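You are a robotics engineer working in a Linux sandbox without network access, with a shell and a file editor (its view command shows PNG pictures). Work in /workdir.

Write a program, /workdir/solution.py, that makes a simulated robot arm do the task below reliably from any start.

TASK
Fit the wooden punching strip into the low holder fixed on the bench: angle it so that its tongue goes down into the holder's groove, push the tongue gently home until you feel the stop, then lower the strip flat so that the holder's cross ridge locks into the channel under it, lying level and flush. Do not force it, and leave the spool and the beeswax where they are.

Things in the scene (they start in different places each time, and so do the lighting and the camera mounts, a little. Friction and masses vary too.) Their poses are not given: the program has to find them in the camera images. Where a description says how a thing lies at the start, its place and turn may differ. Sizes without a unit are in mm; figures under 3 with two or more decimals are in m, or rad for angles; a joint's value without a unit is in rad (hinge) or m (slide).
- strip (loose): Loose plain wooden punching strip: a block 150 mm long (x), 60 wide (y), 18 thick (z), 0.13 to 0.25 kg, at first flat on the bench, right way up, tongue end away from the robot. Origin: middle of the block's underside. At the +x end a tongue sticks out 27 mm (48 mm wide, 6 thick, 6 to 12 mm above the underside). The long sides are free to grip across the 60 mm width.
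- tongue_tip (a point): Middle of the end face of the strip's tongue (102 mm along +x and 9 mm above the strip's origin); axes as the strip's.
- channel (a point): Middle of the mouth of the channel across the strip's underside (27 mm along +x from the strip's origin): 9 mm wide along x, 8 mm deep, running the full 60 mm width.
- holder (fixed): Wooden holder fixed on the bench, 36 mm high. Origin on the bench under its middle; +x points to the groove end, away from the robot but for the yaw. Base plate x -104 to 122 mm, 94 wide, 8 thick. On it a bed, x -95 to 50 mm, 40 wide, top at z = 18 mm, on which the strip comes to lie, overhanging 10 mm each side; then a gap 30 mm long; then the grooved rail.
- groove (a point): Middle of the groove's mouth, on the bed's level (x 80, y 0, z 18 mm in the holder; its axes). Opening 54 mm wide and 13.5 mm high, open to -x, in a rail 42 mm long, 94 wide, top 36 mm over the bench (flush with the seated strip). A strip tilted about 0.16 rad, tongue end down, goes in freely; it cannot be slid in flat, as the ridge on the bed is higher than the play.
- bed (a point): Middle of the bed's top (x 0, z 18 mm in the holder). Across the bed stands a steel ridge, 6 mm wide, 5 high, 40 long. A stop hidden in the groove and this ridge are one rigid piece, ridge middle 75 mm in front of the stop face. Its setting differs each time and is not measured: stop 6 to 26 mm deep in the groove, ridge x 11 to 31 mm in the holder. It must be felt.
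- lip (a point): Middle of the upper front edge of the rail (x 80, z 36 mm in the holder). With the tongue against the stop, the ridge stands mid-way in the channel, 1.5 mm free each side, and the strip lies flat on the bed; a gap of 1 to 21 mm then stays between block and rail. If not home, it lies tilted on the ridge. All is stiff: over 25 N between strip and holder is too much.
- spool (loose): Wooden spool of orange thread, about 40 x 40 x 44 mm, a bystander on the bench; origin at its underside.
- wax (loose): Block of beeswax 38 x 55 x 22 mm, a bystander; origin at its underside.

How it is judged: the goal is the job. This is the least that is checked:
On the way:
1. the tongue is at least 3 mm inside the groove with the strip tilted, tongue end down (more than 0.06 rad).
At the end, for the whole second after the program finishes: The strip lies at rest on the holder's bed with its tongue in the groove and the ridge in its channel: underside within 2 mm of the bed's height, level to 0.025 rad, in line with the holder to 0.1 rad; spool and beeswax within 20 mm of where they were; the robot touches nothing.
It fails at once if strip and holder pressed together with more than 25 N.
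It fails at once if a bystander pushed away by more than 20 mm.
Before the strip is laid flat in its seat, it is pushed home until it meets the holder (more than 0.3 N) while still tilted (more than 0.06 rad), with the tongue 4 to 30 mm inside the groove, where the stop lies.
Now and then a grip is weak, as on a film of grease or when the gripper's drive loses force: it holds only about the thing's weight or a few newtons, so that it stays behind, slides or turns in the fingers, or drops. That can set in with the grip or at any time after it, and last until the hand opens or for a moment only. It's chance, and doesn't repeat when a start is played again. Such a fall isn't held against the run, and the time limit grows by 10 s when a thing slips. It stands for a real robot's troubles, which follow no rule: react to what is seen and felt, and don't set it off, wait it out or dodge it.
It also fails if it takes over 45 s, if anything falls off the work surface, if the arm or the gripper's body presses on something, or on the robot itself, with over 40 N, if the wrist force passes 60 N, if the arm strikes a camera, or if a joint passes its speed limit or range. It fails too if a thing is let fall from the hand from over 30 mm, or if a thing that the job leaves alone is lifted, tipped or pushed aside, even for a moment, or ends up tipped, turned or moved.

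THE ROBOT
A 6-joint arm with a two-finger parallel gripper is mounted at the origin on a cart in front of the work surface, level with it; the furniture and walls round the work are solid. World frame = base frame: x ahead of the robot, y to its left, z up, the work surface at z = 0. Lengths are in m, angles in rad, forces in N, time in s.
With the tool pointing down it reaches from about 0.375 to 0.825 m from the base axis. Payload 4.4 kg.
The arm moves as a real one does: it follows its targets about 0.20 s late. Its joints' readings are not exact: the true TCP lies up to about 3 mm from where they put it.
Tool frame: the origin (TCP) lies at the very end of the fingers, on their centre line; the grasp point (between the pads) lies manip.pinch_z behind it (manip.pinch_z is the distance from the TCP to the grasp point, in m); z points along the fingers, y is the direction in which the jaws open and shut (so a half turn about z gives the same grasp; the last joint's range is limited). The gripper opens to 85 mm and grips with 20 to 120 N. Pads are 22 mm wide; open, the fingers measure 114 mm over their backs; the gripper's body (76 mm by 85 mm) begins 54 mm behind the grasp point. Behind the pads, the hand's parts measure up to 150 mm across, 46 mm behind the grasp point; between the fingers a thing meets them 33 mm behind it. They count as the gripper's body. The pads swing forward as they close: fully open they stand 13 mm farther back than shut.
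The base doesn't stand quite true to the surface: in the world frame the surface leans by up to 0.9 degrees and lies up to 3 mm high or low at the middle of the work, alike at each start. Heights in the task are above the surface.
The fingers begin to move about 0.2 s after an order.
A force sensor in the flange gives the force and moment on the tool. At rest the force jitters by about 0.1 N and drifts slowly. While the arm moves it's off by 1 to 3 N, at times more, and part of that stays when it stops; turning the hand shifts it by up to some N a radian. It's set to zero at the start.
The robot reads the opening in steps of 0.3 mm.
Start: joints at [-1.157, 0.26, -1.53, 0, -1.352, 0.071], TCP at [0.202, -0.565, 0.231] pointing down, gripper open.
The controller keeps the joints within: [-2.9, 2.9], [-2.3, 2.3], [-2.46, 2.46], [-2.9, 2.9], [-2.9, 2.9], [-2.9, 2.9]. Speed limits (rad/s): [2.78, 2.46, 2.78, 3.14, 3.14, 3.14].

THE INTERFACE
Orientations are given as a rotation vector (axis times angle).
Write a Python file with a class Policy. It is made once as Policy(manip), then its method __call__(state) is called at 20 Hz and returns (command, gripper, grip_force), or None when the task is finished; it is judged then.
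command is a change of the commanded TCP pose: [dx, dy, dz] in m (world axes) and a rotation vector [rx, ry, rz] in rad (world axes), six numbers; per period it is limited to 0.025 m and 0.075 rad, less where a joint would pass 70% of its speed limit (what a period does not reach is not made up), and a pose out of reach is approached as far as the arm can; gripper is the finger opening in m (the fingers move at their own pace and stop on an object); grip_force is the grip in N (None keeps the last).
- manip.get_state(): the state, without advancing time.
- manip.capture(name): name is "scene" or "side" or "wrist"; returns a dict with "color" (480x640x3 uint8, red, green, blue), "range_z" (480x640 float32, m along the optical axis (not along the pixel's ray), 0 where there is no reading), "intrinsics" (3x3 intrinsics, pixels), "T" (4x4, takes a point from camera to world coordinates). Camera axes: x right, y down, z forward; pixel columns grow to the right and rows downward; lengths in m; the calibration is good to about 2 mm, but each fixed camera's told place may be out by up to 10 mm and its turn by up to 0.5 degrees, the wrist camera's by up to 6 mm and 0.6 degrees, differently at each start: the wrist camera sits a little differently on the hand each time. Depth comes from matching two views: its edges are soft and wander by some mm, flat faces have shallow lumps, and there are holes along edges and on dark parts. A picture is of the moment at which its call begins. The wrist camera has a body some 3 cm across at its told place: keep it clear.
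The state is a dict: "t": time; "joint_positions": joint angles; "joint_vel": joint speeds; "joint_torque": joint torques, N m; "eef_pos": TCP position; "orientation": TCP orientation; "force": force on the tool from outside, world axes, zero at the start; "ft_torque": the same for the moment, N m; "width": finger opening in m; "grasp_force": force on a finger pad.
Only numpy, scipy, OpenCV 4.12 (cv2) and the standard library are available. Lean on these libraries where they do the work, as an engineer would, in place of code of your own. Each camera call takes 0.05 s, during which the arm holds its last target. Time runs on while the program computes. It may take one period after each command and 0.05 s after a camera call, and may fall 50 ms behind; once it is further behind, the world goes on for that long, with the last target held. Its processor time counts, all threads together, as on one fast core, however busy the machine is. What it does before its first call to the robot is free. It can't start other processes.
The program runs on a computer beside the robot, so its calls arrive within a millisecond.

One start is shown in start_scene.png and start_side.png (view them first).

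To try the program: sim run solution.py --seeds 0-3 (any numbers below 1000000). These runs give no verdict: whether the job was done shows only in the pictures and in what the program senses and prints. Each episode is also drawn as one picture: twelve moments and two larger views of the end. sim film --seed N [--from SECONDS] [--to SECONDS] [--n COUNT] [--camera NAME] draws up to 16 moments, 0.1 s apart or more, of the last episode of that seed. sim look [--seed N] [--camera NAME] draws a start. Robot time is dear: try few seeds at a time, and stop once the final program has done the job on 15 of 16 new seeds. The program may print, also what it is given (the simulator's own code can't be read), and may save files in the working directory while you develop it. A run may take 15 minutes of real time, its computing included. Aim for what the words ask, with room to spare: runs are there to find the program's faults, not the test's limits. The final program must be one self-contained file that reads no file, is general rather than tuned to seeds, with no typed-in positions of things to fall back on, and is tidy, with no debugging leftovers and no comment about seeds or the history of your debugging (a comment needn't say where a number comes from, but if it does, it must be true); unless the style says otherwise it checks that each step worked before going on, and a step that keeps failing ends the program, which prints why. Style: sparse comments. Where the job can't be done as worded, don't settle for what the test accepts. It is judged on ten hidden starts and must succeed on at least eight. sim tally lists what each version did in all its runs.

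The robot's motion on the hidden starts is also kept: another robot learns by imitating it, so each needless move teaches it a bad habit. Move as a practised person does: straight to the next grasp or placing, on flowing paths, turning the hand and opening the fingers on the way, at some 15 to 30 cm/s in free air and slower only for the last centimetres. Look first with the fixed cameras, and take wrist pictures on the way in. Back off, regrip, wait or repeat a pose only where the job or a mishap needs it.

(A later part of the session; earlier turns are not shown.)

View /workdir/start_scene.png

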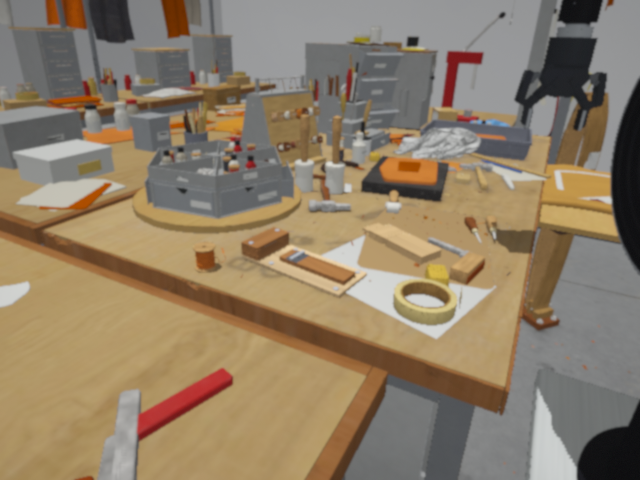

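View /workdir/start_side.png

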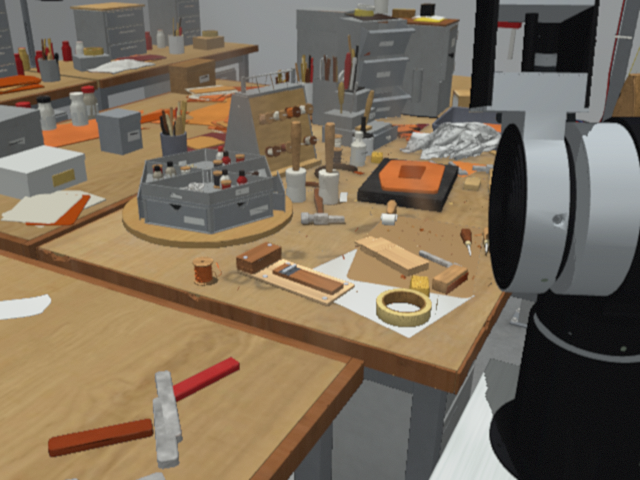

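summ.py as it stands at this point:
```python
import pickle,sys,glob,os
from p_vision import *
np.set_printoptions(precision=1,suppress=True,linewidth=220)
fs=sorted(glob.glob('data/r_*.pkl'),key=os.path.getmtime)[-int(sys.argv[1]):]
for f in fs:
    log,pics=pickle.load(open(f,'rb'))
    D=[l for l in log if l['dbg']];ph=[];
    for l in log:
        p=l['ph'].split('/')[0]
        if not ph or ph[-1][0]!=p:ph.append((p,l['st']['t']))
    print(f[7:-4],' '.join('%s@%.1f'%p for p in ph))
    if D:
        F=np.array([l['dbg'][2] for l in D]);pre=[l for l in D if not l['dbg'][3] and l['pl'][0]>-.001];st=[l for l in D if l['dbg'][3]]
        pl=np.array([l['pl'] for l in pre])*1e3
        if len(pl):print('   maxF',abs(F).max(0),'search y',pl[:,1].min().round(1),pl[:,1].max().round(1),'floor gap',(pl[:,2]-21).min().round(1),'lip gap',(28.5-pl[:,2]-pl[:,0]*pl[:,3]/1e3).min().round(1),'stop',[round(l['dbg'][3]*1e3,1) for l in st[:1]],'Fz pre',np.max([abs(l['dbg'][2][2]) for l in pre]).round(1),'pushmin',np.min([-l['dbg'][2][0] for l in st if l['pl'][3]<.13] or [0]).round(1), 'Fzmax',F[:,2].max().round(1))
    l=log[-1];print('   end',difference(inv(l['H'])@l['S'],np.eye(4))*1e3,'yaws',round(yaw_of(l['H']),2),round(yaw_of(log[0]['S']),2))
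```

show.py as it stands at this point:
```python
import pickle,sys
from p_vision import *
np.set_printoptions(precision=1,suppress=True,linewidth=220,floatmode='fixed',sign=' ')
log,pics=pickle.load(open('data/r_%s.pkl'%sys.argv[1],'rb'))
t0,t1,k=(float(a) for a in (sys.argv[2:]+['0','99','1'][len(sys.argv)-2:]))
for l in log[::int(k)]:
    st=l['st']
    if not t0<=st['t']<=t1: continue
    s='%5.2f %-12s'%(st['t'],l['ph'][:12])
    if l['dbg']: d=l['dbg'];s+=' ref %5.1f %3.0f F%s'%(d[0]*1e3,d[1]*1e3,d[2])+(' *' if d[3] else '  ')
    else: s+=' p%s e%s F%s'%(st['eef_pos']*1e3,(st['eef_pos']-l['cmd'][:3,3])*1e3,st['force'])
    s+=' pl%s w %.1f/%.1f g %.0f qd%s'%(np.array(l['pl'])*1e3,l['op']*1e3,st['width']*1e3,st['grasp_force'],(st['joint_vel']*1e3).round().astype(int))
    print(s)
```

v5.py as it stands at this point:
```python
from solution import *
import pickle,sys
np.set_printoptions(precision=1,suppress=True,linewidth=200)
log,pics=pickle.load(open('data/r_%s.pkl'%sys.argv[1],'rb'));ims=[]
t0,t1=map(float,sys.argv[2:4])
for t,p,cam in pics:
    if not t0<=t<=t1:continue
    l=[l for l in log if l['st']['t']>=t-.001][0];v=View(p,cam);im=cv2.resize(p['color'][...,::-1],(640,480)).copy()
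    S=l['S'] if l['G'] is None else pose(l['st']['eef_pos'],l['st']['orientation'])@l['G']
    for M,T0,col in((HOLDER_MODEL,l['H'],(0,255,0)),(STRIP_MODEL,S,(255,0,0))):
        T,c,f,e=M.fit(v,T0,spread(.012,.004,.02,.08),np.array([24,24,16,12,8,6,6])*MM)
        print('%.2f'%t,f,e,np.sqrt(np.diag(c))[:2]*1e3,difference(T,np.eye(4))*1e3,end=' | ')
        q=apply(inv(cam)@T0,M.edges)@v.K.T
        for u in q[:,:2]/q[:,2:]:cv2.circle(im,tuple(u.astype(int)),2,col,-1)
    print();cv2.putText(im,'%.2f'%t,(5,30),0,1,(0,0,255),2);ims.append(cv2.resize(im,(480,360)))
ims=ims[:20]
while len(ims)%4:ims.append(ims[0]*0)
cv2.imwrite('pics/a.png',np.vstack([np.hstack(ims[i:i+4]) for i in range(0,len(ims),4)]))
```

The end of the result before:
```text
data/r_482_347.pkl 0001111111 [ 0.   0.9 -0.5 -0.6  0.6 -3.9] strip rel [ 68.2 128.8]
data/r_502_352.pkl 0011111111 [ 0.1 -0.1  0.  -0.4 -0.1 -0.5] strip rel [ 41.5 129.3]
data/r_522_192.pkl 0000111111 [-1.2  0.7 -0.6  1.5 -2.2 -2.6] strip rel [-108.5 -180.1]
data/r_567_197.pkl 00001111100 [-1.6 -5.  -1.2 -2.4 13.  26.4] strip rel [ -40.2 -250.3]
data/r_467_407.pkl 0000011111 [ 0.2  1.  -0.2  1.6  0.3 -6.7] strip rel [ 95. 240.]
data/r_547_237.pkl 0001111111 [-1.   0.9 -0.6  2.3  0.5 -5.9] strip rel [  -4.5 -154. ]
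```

```bash
cd /workdir; cat > p_inj.py <<'E'

def inject(s,out,names):
    step,op,f=out; t=s.state['t']; d,y,z,tilt=s.placing(); ph=names[1] if len(names)>1 else ''
    if not hasattr(s,'t0'): s.t0=None; s.over=False
    if s.t0 is None:
        if dict(stay=ph=='carry',mid=ph=='carry' and abs(y)<.13 and z>.04,edge=ph=='carry' and abs(y)<.085 and z>.03,late=ph=='carry' and abs(y)<.02,
                groove=ph=='fit_in' and d>.003,loose=ph=='fit_in' and d>.0,blip=ph=='carry' and z>.03,false=ph=='fit_in' and d>.0045,
                lower=ph=='fit_in' and tilt<.14)[MODE]:
            s.t0=t; print('inject',MODE,round(t,2))
    if s.t0 is not None and not s.over:
        if op>.07: s.over=True
        elif MODE in('stay','groove','lower'): op=.0612
        elif MODE=='loose': op=LOOSE
        elif MODE=='blip': op=.0603 if t<s.t0+.04 else op
        elif MODE=='false':
            s.fake=t<s.t0+.25
        elif t<s.t0+.3: op=.064
    return step,op,f
B2=Policy
class Policy(B2):
    fake=False
    def __call__(s,st):
        if s.fake: st=dict(st,force=st['force']-5*s.holder.T[:3,0])
        return super().__call__(st)
LOOSE=.05985
E
cat > inj.sh <<'E'
cd /workdir; (cat dev.py p_inj.py; echo "MODE='$1'") > inj_$1.py; echo "== $1"; sim run inj_$1.py --seeds $2 | grep -v '^1 run'; rm inj_$1.py
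E
sh inj.sh stay 6; sh inj.sh edge 8; sh inj.sh late 9; sh inj.sh groove 5; sh inj.sh false 4; python3 summ.py 5
```

```text
== stay
seed 6: ran (16.55 s, 0.05 s of it while the program computed)
  peaks (forces smoothed over 0.04 s; joint_speed as a share of its limit): {'wrist_N': 11.92, 'joint_speed': 0.25}
  printed:
    inject stay 3.95
    Try 1: the strip stayed behind.
    Try 1 left the strip out of its seat.
    The strip is seated.
    tag 567_197 end [ 8.  -0.  27.6 -4.8]
seed 6 drawn, picture: /workdir/pics/film_17_6.png
== edge
seed 8: ran (17.65 s)
  peaks (forces smoothed over 0.04 s; joint_speed as a share of its limit): {'wrist_N': 21.76, 'joint_speed': 0.33}
  printed:
    inject edge 4.85
    Try 1: the strip is not seen in the hand.
    Try 1 left the strip out of its seat.
    The strip is seated.
    tag 512_232 end [15.3 -0.3 27.2 -1.2]
seed 8 drawn, picture: /workdir/pics/film_18_8.png
== late
seed 9: ran (18.15 s)
  peaks (forces smoothed over 0.04 s; joint_speed as a share of its limit): {'wrist_N': 28.1, 'joint_speed': 0.34}
  printed:
    inject late 5.85
    Try 1: the strip stayed behind.
    Try 1 left the strip out of its seat.
    The strip is seated.
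    tag 532_312 end [14.8 -0.2 26.9 -0.7]
seed 9 drawn, picture: /workdir/pics/film_19_9.png
== groove
seed 5: ran (22.6 s)
  peaks (forces smoothed over 0.04 s; joint_speed as a share of its limit): {'wrist_N': 22.45, 'joint_speed': 0.23}
  printed:
    inject groove 7.35
    Try 1: the strip stayed behind.
    Try 1 left the strip out of its seat.
    The strip is seated.
    tag 472_412 end [26.4  0.5 27.  -3.6]
seed 5 drawn, picture: /workdir/pics/film_20_5.png
== false
seed 4: ran (22.1 s)
  peaks (forces smoothed over 0.04 s; joint_speed as a share of its limit): {'wrist_N': 21.62, 'joint_speed': 0.28}
  printed:
    inject false 7.5
    Try 1 left the strip out of its seat.
    The strip is seated.
    tag 547_237 end [16.5  0.1 27.1 -1.3]
seed 4 drawn, picture: /workdir/pics/film_21_4.png
567_197 pick@0.0 carry@4.0 let_go@4.4 pick@5.1 carry@6.8 fit_in@9.1 let_go@14.2 @15.2
   maxF [9.4 0.9 2. ] search y -0.4 0.8 floor gap 3.2 lip gap 2.2 stop [np.float64(8.2)] Fz pre 1.2 pushmin -0.7 Fzmax 2.0
   end [-14.   -0.1  18.1   5.5  -4.8   1.2] yaws -0.07 0.1
512_232 pick@0.0 carry@3.9 let_go@5.3 pick@6.2 carry@8.0 fit_in@9.3 let_go@15.3 @16.3
   maxF [7.4 0.7 1.6] search y -0.4 1.6 floor gap 1.3 lip gap 1.7 stop [np.float64(14.8)] Fz pre 1.0 pushmin -0.2 Fzmax 1.6
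   end [-6.7 -0.1 18.1 -2.8 -1.2 -2.1] yaws 0.1 -0.1
532_312 pick@0.0 carry@4.5 let_go@6.2 pick@7.2 carry@8.9 fit_in@10.3 let_go@15.9 @16.8
   maxF [8.8 1.  2.2] search y -0.4 1.4 floor gap 1.8 lip gap 1.9 stop [np.float64(11.7)] Fz pre 1.0 pushmin 0.1 Fzmax 2.2
   end [-7.2  0.6 17.8  4.9 -0.7 -7.5] yaws 0.11 0.2
472_412 pick@0.0 carry@4.0 fit_in@6.1 let_go@8.0 pick@8.8 back_out@10.4 fit_in@12.2 let_go@19.5 find_strip@20.4 @21.2
   maxF [10.2  0.9  3.4] search y -1.4 135.2 floor gap -11.2 lip gap 1.2 stop [np.float64(25.2)] Fz pre 2.2 pushmin 0.9 Fzmax 3.4
   end [ 4.4  0.  17.7 -3.6 -3.6  4.6] yaws -0.12 -0.6
547_237 pick@0.0 carry@4.0 fit_in@6.0 let_go@9.4 pick@10.3 back_out@11.8 fit_in@13.6 let_go@19.8 @20.8
   maxF [7.6 1.1 6.3] search y -0.6 1.3 floor gap 2.8 lip gap 1.5 stop [np.float64(4.8)] Fz pre 1.2 pushmin -0.4 Fzmax 6.3
   end [-5.5  0.4 18.   0.9 -1.3 -2.8] yaws -0.2 0.2
```

```bash
cd /workdir; python3 show.py 532_312 5.7 9.5 | cut -c1-140; python3 show.py 532_312 12.4 16.2 2| cut -c1-140
```

```bash
cd /workdir; python3 show.py 472_412 9.7 12.8 | cut -c1-140;python3 show.py 472_412 19.2 22 3 | cut -c1-140; echo; python3 show.py 547_237 8.8 9.8 | cut -c1-140; python3 show.py 547_237 11.3 13.8 | cut -c1-140
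```

```bash
cd /workdir; python3 v5.py 532_312 5.5 17
```

View /workdir/pics/film_19_9.png

```text
 5.70 carry/follow p[ 500.3 -282.2   76.1] e[-1.0 31.7  8.7] F[-1.2  2.2 -2.4] pl[-11.4  34.5  53.4 303.6] w 45.0/59.4 g 27 qd[-223  286  35
 5.75 carry/follow p[ 500.6 -290.4   75.1] e[-1.4 25.1 12.8] F[-1.0  2.8 -1.7] pl[-11.1  26.5  52.7 302.0] w 45.0/59.4 g 27 qd[-219  219  25
 5.85 carry/follow p[ 499.7 -303.0   72.1] e[-2.7 12.9 12.0] F[-1.3  4.2 -3.3] pl[-13.4  13.7  49.6 303.1] w 45.0/59.4 g 27 qd[-154  120  10
 5.90 carry/follow p[ 498.7 -306.8   70.7] e[-4.1  9.3 12.6] F[-1.1  3.8 -2.6] pl[-14.8   9.9  48.1 304.2] w 45.0/59.4 g 27 qd[-106   87   6
 5.95 carry/follow p[ 498.1 -309.5   69.3] e[-5.0  6.8 13.0] F[-2.2  3.9 -1.4] pl[-15.7   7.3  46.6 304.5] w 45.0/59.4 g 27 qd[-69  71  38 -
 6.00 carry/follow p[ 499.3 -311.7   67.2] e[-4.6  4.8 14.3] F[-1.3  3.4 -1.8] pl[-14.7   5.2  45.0 299.2] w 45.0/59.4 g 27 qd[-40  67  24  
 6.10 carry/follow p[ 501.3 -314.1   63.0] e[-2.9  2.4 11.4] F[-1.3  3.8 -0.6] pl[-12.8   2.7  41.3 294.1] w 45.0/63.7 g 0 qd[-12  68  16  -
 6.15 carry/follow p[ 501.9 -314.6   61.0] e[-2.5  1.9 10.6] F[-1.6  3.6 -0.6] pl[-12.1   2.2  39.4 292.9] w 45.0/64.0 g 0 qd[-9 68 19  0 73
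 6.20 carry/follow p[ 502.6 -315.1   58.9] e[-2.1  1.4  9.6] F[-1.6  4.1 -1.3] pl[-11.5   1.7  37.5 291.9] w 45.0/64.0 g 0 qd[-7 71 22  0 71
 6.25 let_go/hold  p[ 503.2 -315.5   56.9] e[-1.4  0.9  7.6] F[-1.5  3.9 -0.7] pl[  0.0 159.4  10.1  -3.8] w 73.0/64.0 g 0 qd[-7 75 25  0 59
 6.35 let_go/hold  p[ 504.0 -316.2   53.0] e[-0.7  0.3  3.7] F[-1.7  3.6 -0.7] pl[  0.0 159.4  10.1  -3.8] w 73.0/64.0 g 0 qd[-5 65 20  0 37
 6.40 let_go/hold  p[ 504.0 -316.4   51.4] e[-0.6  0.1  2.1] F[-1.7  3.7 -1.0] pl[  0.0 159.4  10.1  -3.8] w 73.0/58.1 g 0 qd[-4 51 14  1 26
 6.45 let_go/hold  p[ 504.0 -316.5   50.3] e[-0.7 -0.0  1.0] F[-1.5  3.6 -0.8] pl[  0.0 159.4  10.1  -3.8] w 73.0/50.9 g 0 qd[-5 32  7  0 16
 6.50 let_go/hold  p[ 504.0 -316.6   49.6] e[-0.7 -0.1  0.3] F[-0.7  4.0 -0.4] pl[  0.0 159.4  10.1  -3.8] w 73.0/45.5 g 0 qd[-3 14  3  1 10
 6.55 let_go/hold  p[ 504.0 -316.7   49.4] e[-0.6 -0.2  0.1] F[-1.3  3.8 -0.2] pl[  0.0 159.4  10.1  -3.8] w 73.0/51.1 g 0 qd[-2  0  0  1  8
 6.60 let_go/hold  p[ 504.1 -316.8   49.4] e[-0.6 -0.3  0.1] F[-1.5  3.7 -0.5] pl[  0.0 159.4  10.1  -3.8] w 73.0/58.6 g 0 qd[-2  0  1  1  5
 6.65 let_go/hold  p[ 504.2 -316.9   49.4] e[-0.5 -0.4  0.1] F[-1.7  4.1 -0.5] pl[  0.0 159.4  10.1  -3.8] w 73.0/65.8 g 0 qd[-1  0  1 -1  3
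 6.70 let_go/move/ p[ 504.3 -316.9   49.4] e[-0.4 -0.4 -1.4] F[-1.1  3.7 -0.3] pl[  0.0 159.4  10.1  -3.8] w 73.0/72.2 g 0 qd[ 0  0  2  0  1
 6.75 let_go/move/ p[ 504.3 -317.0   49.5] e[-0.3 -0.5 -4.3] F[-1.4  3.7 -0.9] pl[  0.0 159.4  10.1  -3.8] w 73.0/73.0 g 0 qd[-1  0  3  0  1
 6.80 let_go/move/ p[ 504.4 -317.0   49.5] e[-0.3 -0.5 -8.8] F[-1.5  3.8 -0.6] pl[  0.0 159.4  10.1  -3.8] w 73.0/73.0 g 0 qd[ 0  0  1  1  1
 6.85 let_go/move/ p[ 504.4 -317.0   49.5] e[ -0.3  -0.6 -14.8] F[-1.4  3.6 -0.6] pl[  0.0 159.4  10.1  -3.8] w 73.0/73.0 g 0 qd[-1  1  3  0
 6.90 let_go/move/ p[ 504.6 -317.1   49.6] e[ -0.1  -0.6 -20.5] F[-1.4  3.8 -0.4] pl[  0.0 159.4  10.1  -3.8] w 73.0/73.0 g 0 qd[-1  0  9  0
 6.95 let_go/move/ p[ 505.0 -317.3   50.1] e[  0.3  -0.8 -24.7] F[-1.3  3.3 -1.2] pl[  0.0 159.4  10.1  -3.8] w 73.0/73.0 g 0 qd[ -1 -22  17
 7.00 let_go/move/ p[ 504.5 -317.1   52.2] e[ -0.2  -0.7 -26.2] F[-2.3  3.6 -1.4] pl[  0.0 159.4  10.1  -3.8] w 73.0/73.0 g 0 qd[   0  -65  
 7.05 let_go/move/ p[ 503.5 -316.9   56.2] e[ -1.2  -0.4 -24.6] F[-1.4  4.0 -1.9] pl[  0.0 159.4  10.1  -3.8] w 73.0/73.0 g 0 qd[   0 -111  
 7.10 let_go/move/ p[ 503.4 -317.0   61.5] e[ -1.2  -0.5 -19.7] F[-1.4  3.1 -2.4] pl[  0.0 159.4  10.1  -3.8] w 73.0/73.0 g 0 qd[   0 -148  
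 7.15 pick/follow  p[ 504.2 -317.4   67.7] e[ -0.3  -1.2 -13.4] F[-1.0  2.5 -1.9] pl[-10.4   2.3  34.4 -47.0] w 73.0/73.0 g 0 qd[   1 -164  
 7.25 pick/follow  p[ 506.4 -318.4   79.0] e[ 2.1 -2.5 -1.5] F[-1.8  3.2 -1.6] pl[-10.4   2.3  34.4 -47.0] w 73.0/73.0 g 0 qd[   0 -125   28
 7.30 pick/follow  p[ 507.2 -318.8   82.7] e[ 3.1 -3.1  3.0] F[-1.6  3.2 -0.4] pl[-10.4   2.3  34.4 -47.0] w 73.0/73.0 g 0 qd[  0 -86   2   
 7.35 pick/follow  p[ 508.1 -318.8   84.7] e[ 4.3 -3.2  6.1] F[-1.6  3.5 -0.6] pl[-10.4   2.3  34.4 -47.0] w 73.0/73.0 g 0 qd[-12 -65  -1  5
 7.40 pick/follow  p[ 508.5 -318.3   85.9] e[ 4.9 -3.0  9.1] F[-1.9  3.6 -0.2] pl[-10.4   2.3  34.4 -47.0] w 73.0/73.0 g 0 qd[-35 -83 -63  8
 7.45 pick/follow  p[ 509.8 -318.5   85.1] e[ 6.7 -3.5 12.4] F[-1.2  3.5  0.6] pl[-10.9   2.8  34.2 -47.4] w 73.0/73.0 g 0 qd[ -66 -146 -221
 7.55 pick/follow  p[ 509.0 -317.7   79.6] e[ 6.3 -3.0 12.2] F[-1.3  3.7 -1.0] pl[-10.9   2.8  34.2 -47.4] w 73.0/73.0 g 0 qd[-115 -327 -486
 7.60 pick/follow  p[ 506.8 -317.0   77.7] e[ 4.4 -2.5 15.0] F[-2.5  4.0 -0.5] pl[-10.9   2.8  34.2 -47.4] w 73.0/73.0 g 0 qd[-135 -393 -533
 7.65 pick/follow  p[ 507.7 -316.8   75.4] e[ 5.4 -2.4 17.5] F[-1.5  3.3  0.5] pl[-10.9   2.8  34.2 -47.4] w 73.0/73.0 g 0 qd[-198 -498 -667
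 7.70 pick/follow  p[ 509.4 -316.6   72.2] e[ 7.2 -2.3 19.9] F[-0.8  3.4 -0.1] pl[-10.9   2.8  34.2 -47.4] w 73.0/73.0 g 0 qd[-262 -605 -827
 7.75 pick/follow  p[ 508.8 -316.3   69.3] e[ 6.6 -2.1 27.5] F[-1.5  3.8 -0.1] pl[-11.4   2.8  34.1 -46.4] w 73.0/73.0 g 0 qd[-286 -649 -891
 7.85 pick/follow  p[ 503.9 -315.9   65.6] e[ 1.7 -1.7 26.4] F[-1.2  4.1 -1.6] pl[-11.4   2.8  34.1 -46.4] w 73.0/73.0 g 0 qd[-208 -479 -646
 7.90 pick/follow  p[ 502.2 -316.1   64.6] e[-0.0 -1.9 27.7] F[-2.2  4.3 -0.2] pl[-11.4   2.8  34.1 -46.4] w 73.0/73.0 g 0 qd[-138 -304 -425
 7.95 pick/follow  p[ 502.7 -316.8   63.1] e[ 0.4 -2.6 28.4] F[-1.7  3.6  0.5] pl[-11.4   2.8  34.1 -46.4] w 73.0/73.0 g 0 qd[ -80 -114 -235
 8.00 pick/follow  p[ 504.0 -317.5   60.3] e[ 1.7 -3.3 27.5] F[-1.9  3.8 -0.1] pl[-11.4   2.8  34.1 -46.4] w 73.0/73.0 g 0 qd[ -42   28 -111
 8.05 pick/follow  p[ 505.6 -318.0   56.8] e[ 3.2 -3.8 25.9] F[-0.8  3.6  0.1] pl[-11.4   2.8  34.1 -46.4] w 73.0/73.0 g 0 qd[-17 100 -40  6
 8.10 pick/follow  p[ 506.8 -318.1   52.5] e[ 4.4 -4.0 23.2] F[-1.8  3.0  0.5] pl[-11.4   2.8  34.1 -46.4] w 73.0/73.0 g 0 qd[ -2 154 -15  4
 8.15 pick/follow  p[ 507.0 -317.7   47.2] e[ 4.5 -3.5 19.5] F[-0.9  3.7  0.3] pl[-11.4   2.8  34.1 -46.4] w 73.0/73.0 g 0 qd[  0 179 -19  2
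 8.20 pick/follow  p[ 506.0 -316.9   41.3] e[ 3.6 -2.7 15.0] F[-0.3  2.5 -0.5] pl[-11.4   2.8  34.1 -46.4] w 73.0/73.0 g 0 qd[  1 176 -32  1
 8.25 pick/follow  p[ 504.5 -315.8   35.6] e[ 2.0 -1.6 10.5] F[-0.2  2.8  0.8] pl[-11.4   2.8  34.1 -46.4] w 73.0/73.0 g 0 qd[  0 150 -41  1
 8.30 pick/follow  p[ 502.9 -314.8   30.8] e[ 0.3 -0.6  6.7] F[-1.2  3.3 -0.1] pl[-11.4   2.8  34.1 -46.4] w 73.0/73.0 g 0 qd[  0 112 -42   
 8.35 pick/follow  p[ 501.7 -314.1   27.3] e[-0.9  0.1  4.1] F[-1.8  3.5 -0.4] pl[-11.4   2.8  34.1 -46.4] w 73.0/73.0 g 0 qd[  0  71 -34   
 8.40 pick/follow  p[ 501.2 -313.7   25.2] e[-1.5  0.5  2.7] F[-1.6  3.8 -0.8] pl[-11.4   2.8  34.1 -46.4] w 73.0/73.0 g 0 qd[  0  34 -23   
 8.45 pick/follow  p[ 501.3 -313.7   24.2] e[-1.4  0.4  2.4] F[-1.4  3.5 -0.7] pl[-11.4   2.8  34.1 -46.4] w 73.0/73.0 g 0 qd[  0   8 -13   
 8.50 pick/follow  p[ 501.8 -314.0   24.0] e[-0.9  0.2  2.6] F[-1.9  3.7  0.5] pl[-11.4   2.8  34.1 -46.4] w 73.0/73.0 g 0 qd[ 0  0 -3  1 44
 8.55 pick/follow  p[ 502.4 -314.3   24.0] e[-0.3 -0.1  2.7] F[-1.8  3.0  0.4] pl[-11.4   2.8  34.1 -46.4] w 73.0/73.0 g 0 qd[ 0  0  0  1 36
 8.60 pick/hold    p[ 502.9 -314.6   24.0] e[ 0.3 -0.4  2.7] F[-1.8  3.9  0.3] pl[-11.4   2.8  34.1 -46.4] w 59.5/73.0 g 0 qd[ 0  0 -1  2 30
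 8.65 pick/hold    p[ 503.3 -314.8   24.0] e[ 0.6 -0.6  2.7] F[-2.2  4.0  0.2] pl[-11.4   2.8  34.1 -46.4] w 59.5/73.0 g 0 qd[ 0  0 -3  0 23
 8.70 pick/hold    p[ 503.5 -314.9   24.0] e[ 0.8 -0.7  2.6] F[-2.0  3.9 -0.1] pl[-11.4   2.8  34.1 -46.4] w 59.5/73.0 g 0 qd[ 1 -1 -4  1 15
 8.75 pick/hold    p[ 503.6 -314.9   23.9] e[ 0.9 -0.8  2.5] F[-1.9  3.6  0.3] pl[-11.4   2.8  34.1 -46.4] w 59.5/73.0 g 0 qd[-1  0 -4  0  9
 8.80 pick/hold    p[ 503.5 -314.9   23.7] e[ 0.9 -0.7  2.4] F[-1.9  3.7  0.3] pl[-11.4   2.8  34.1 -46.4] w 59.5/73.0 g 0 qd[ 0  6 -4  0  6
 8.85 pick/hold    p[ 503.4 -314.8   23.4] e[ 0.8 -0.7  2.0] F[-1.5  3.7  0.0] pl[-11.4   2.8  34.1 -46.4] w 59.5/67.3 g 0 qd[ 1 11 -4  1  6
 8.90 pick/hold    p[ 503.2 -314.7   23.0] e[ 0.6 -0.5  1.7] F[-1.2  3.9  0.0] pl[-11.4   2.8  34.1 -46.4] w 59.5/60.4 g 0 qd[ 1 13 -3 -4 12
 8.95 carry/follow p[ 503.2 -314.7   22.8] e[ 0.2 -1.1 -4.6] F[-2.4  4.4 24.6] pl[-12.3   1.9  34.5 -51.3] w 59.5/59.9 g 12 qd[ 1  7  4 -1  
 9.05 carry/follow p[ 503.2 -314.7   22.7] e[ 0.2 -1.2 -8.6] F[-0.8  4.2 27.9] pl[-12.3   1.9  34.4 -51.3] w 59.5/59.9 g 12 qd[ 0  0  0 -1 -
 9.10 carry/follow p[ 503.2 -314.7   22.8] e[  0.4  -1.3 -13.2] F[-1.2  4.7 28.0] pl[-12.3   1.9  34.4 -51.2] w 59.5/59.9 g 12 qd[ 0  0  1  
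 9.15 carry/follow p[ 503.2 -314.7   22.8] e[  0.7  -1.2 -18.6] F[-1.0  4.4 27.9] pl[-12.3   1.9  34.4 -51.3] w 59.5/59.9 g 12 qd[ 0 -1 -1  
 9.20 carry/follow p[ 502.1 -314.1   22.8] e[  0.3  -0.1 -30.2] F[  3.7   0.7  17.8] pl[-13.1   2.1  34.0 -47.1] w 59.5/59.9 g 11 qd[   2   
 9.30 carry/follow p[ 495.3 -311.5   26.7] e[ -5.5   3.4 -35.0] F[-2.6  3.8 -2.9] pl[-19.3   4.7  35.0 -17.5] w 45.0/59.6 g 12 qd[  77   21 
 9.35 carry/follow p[ 494.9 -311.6   30.9] e[ -5.2   4.5 -33.0] F[-1.3  3.3 -3.6] pl[-19.7   4.7  37.8  -3.0] w 45.0/59.6 g 12 qd[ 112   66 
 9.40 carry/follow p[ 493.2 -311.3   36.8] e[ -7.6   5.2 -28.0] F[-2.5  4.2 -3.7] pl[-21.2   5.1  41.2  22.8] w 45.0/59.6 g 12 qd[ 169  160 
 9.45 carry/follow p[ 492.3 -311.6   44.4] e[-10.7   5.1 -21.0] F[-3.9  3.3 -3.6] pl[-22.2   5.1  45.2  58.2] w 45.0/59.6 g 12 qd[ 208  281 
12.40 fit_in       ref   9.1 219 F[-0.1  0.4  0.0]   pl[  7.9  -0.3  24.3 222.5] w 45.0/59.1 g 31 qd[-2 -6 -7 11 27 -6]
12.50 fit_in       ref   9.7 216 F[-0.3  0.2 -0.1]   pl[  8.6  -0.3  24.4 219.8] w 45.0/59.1 g 31 qd[-2 -6 -8 11 25 -5]
12.60 fit_in       ref  10.3 214 F[-0.0  0.2 -0.4]   pl[  9.3  -0.3  24.4 217.2] w 45.0/59.1 g 31 qd[-2 -7 -8 11 26 -6]
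12.75 fit_in       ref  11.2 210 F[-0.3 -0.0 -0.1]   pl[ 10.1  -0.3  24.4 213.8] w 45.0/59.1 g 31 qd[-2 -5 -7 10 23 -5]
12.85 fit_in       ref  11.8 208 F[-0.5  0.1 -0.1]   pl[ 10.8  -0.3  24.3 211.3] w 45.0/59.1 g 31 qd[-2 -4 -7 11 27 -6]
12.95 fit_in       ref  12.4 205 F[-0.5  0.2  0.1]   pl[ 11.3  -0.3  24.2 208.9] w 45.0/59.1 g 31 qd[-2 -4 -9 11 26 -5]
13.10 fit_in       ref  13.3 202 F[-5.4  0.1  1.0]   pl[ 11.7  -0.3  24.0 206.6] w 45.0/59.1 g 31 qd[-4 -4 -9  7 14 -2]
13.20 fit_in       ref  11.5 197 F[-8.8 -0.3  2.2] * pl[ 11.8  -0.2  23.8 205.1] w 45.0/59.1 g 31 qd[ -7 -10 -21   9  30 -14]
13.30 fit_in       ref  11.3 190 F[-5.2  0.1  1.1] * pl[ 11.7  -0.2  23.4 201.2] w 45.0/59.1 g 31 qd[-14 -36 -62  21  74 -17]
13.40 fit_in       ref  11.3 182 F[-2.1  0.2  0.0] * pl[ 11.6  -0.2  23.4 194.9] w 45.0/59.1 g 31 qd[-17 -57 -78  26  87 -23]
13.55 fit_in       ref  11.4 166 F[-0.6  0.6  0.1] * pl[ 11.6  -0.3  24.5 183.9] w 45.0/59.1 g 31 qd[-19 -62 -76  29  93 -33]
13.65 fit_in       ref  11.4 155 F[-2.6  1.0  0.0] * pl[ 11.8  -0.4  24.9 174.4] w 45.0/59.1 g 31 qd[ -29  -69 -107   47  133  -40]
13.75 fit_in       ref  11.4 143 F[-0.5  0.4 -0.1] * pl[ 11.7  -0.4  24.6 163.4] w 45.0/59.1 g 31 qd[ -32  -76 -124   50  148  -42]
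13.90 fit_in       ref  11.6 128 F[ 0.2 -0.2 -0.0] * pl[ 11.4  -0.3  24.7 146.9] w 45.0/59.1 g 31 qd[ -28  -75 -103   42  112  -37]
14.00 fit_in       ref  11.7 119 F[-1.0  0.4  0.8] * pl[ 11.7  -0.4  25.3 136.7] w 45.0/59.1 g 31 qd[-27 -63 -93  49 130 -52]
14.10 fit_in       ref  11.8 110 F[-1.7  0.7  0.9] * pl[ 11.8  -0.4  25.3 126.6] w 45.0/59.1 g 31 qd[ -29  -62 -100   49  125  -43]
14.20 fit_in       ref  11.9 103 F[-0.3  0.0  0.3] * pl[ 11.7  -0.3  25.2 117.3] w 45.0/59.1 g 31 qd[-25 -58 -89  44 108 -41]
14.35 fit_in       ref  12.0  92 F[-0.1  0.4  0.0] * pl[ 11.7  -0.3  25.6 105.7] w 45.0/59.1 g 31 qd[-18 -44 -61  33  82 -37]
14.45 fit_in       ref  12.1  85 F[-3.2 -0.2  1.0] * pl[11.9 -0.3 25.8 98.5] w 45.0/59.1 g 31 qd[-22 -43 -69  38  92 -36]
14.55 fit_in       ref  12.1  78 F[-2.1  0.1  1.0] * pl[11.9 -0.3 25.6 91.1] w 45.0/59.1 g 31 qd[-22 -45 -71  39  91 -35]
14.70 fit_in       ref  12.1  67 F[-1.6 -0.1  0.1] * pl[11.9 -0.3 26.0 80.3] w 45.0/59.1 g 31 qd[-18 -44 -59  33  73 -30]
14.80 fit_in       ref  12.2  60 F[-4.8 -0.1 -0.1] * pl[12.0 -0.3 26.4 73.9] w 45.0/59.1 g 31 qd[-20 -42 -61  35  82 -40]
14.90 fit_in       ref  12.1  53 F[-4.1 -0.1  0.5] * pl[12.0 -0.3 26.4 66.6] w 45.0/59.1 g 31 qd[-23 -45 -71  41  93 -37]
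15.00 fit_in       ref  12.1  46 F[-3.1  0.3  0.5] * pl[12.0 -0.2 26.5 59.1] w 45.0/59.1 g 31 qd[-22 -46 -68  41  85 -41]
15.15 fit_in       ref  12.1  36 F[-3.3  0.4  0.2] * pl[12.0 -0.2 27.1 49.0] w 45.0/59.1 g 31 qd[-18 -40 -55  34  72 -40]
15.25 fit_in       ref  12.0  29 F[-5.4  0.3 -0.4] * pl[12.1 -0.3 27.3 42.1] w 45.0/59.1 g 31 qd[-23 -39 -66  43  90 -43]
15.35 fit_in       ref  11.9  22 F[-4.0  0.4 -0.7] * pl[12.0 -0.3 27.2 34.6] w 45.0/59.1 g 31 qd[-22 -42 -69  43  91 -41]
15.50 fit_in       ref  11.9  14 F[-2.7  0.2 -0.1] * pl[12.0 -0.3 27.4 24.1] w 45.0/59.1 g 31 qd[-17 -37 -54  33  69 -31]
15.60 fit_in       ref  11.9   9 F[-4.0  0.6  0.2] * pl[12.1 -0.3 27.7 18.4] w 45.0/59.1 g 31 qd[-18 -30 -49  34  66 -38]
15.70 fit_in       ref  11.9   5 F[-3.6  0.4 -0.2] * pl[12.0 -0.3 27.7 12.8] w 45.0/59.1 g 31 qd[-17 -28 -49  34  69 -32]
15.80 fit_in       ref  11.9   1 F[-2.5  0.2  0.4] * pl[12.0 -0.3 27.6  7.8] w 45.0/59.1 g 31 qd[-14 -24 -40  29  55 -28]
15.95 let_go/hold  p[ 525.8 -314.9   23.1] e[ 0.1 -0.3  0.9] F[-3.4  3.6 -1.9] pl[-11.4   2.5  34.8 -47.2] w 73.0/59.1 g 31 qd[ -9 -17 -23  
16.05 let_go/hold  p[ 525.8 -315.0   23.0] e[ 0.2 -0.3  0.8] F[-3.7  3.2 -1.7] pl[-11.4   2.5  34.8 -47.2] w 73.0/59.1 g 31 qd[ -5  -8 -12  
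16.15 let_go/hold  p[ 526.0 -315.0   22.9] e[ 0.3 -0.4  0.8] F[-1.8  3.5  0.2] pl[-11.4   2.5  34.8 -47.2] w 73.0/65.0 g 0 qd[-1  1 -1  5 14
```

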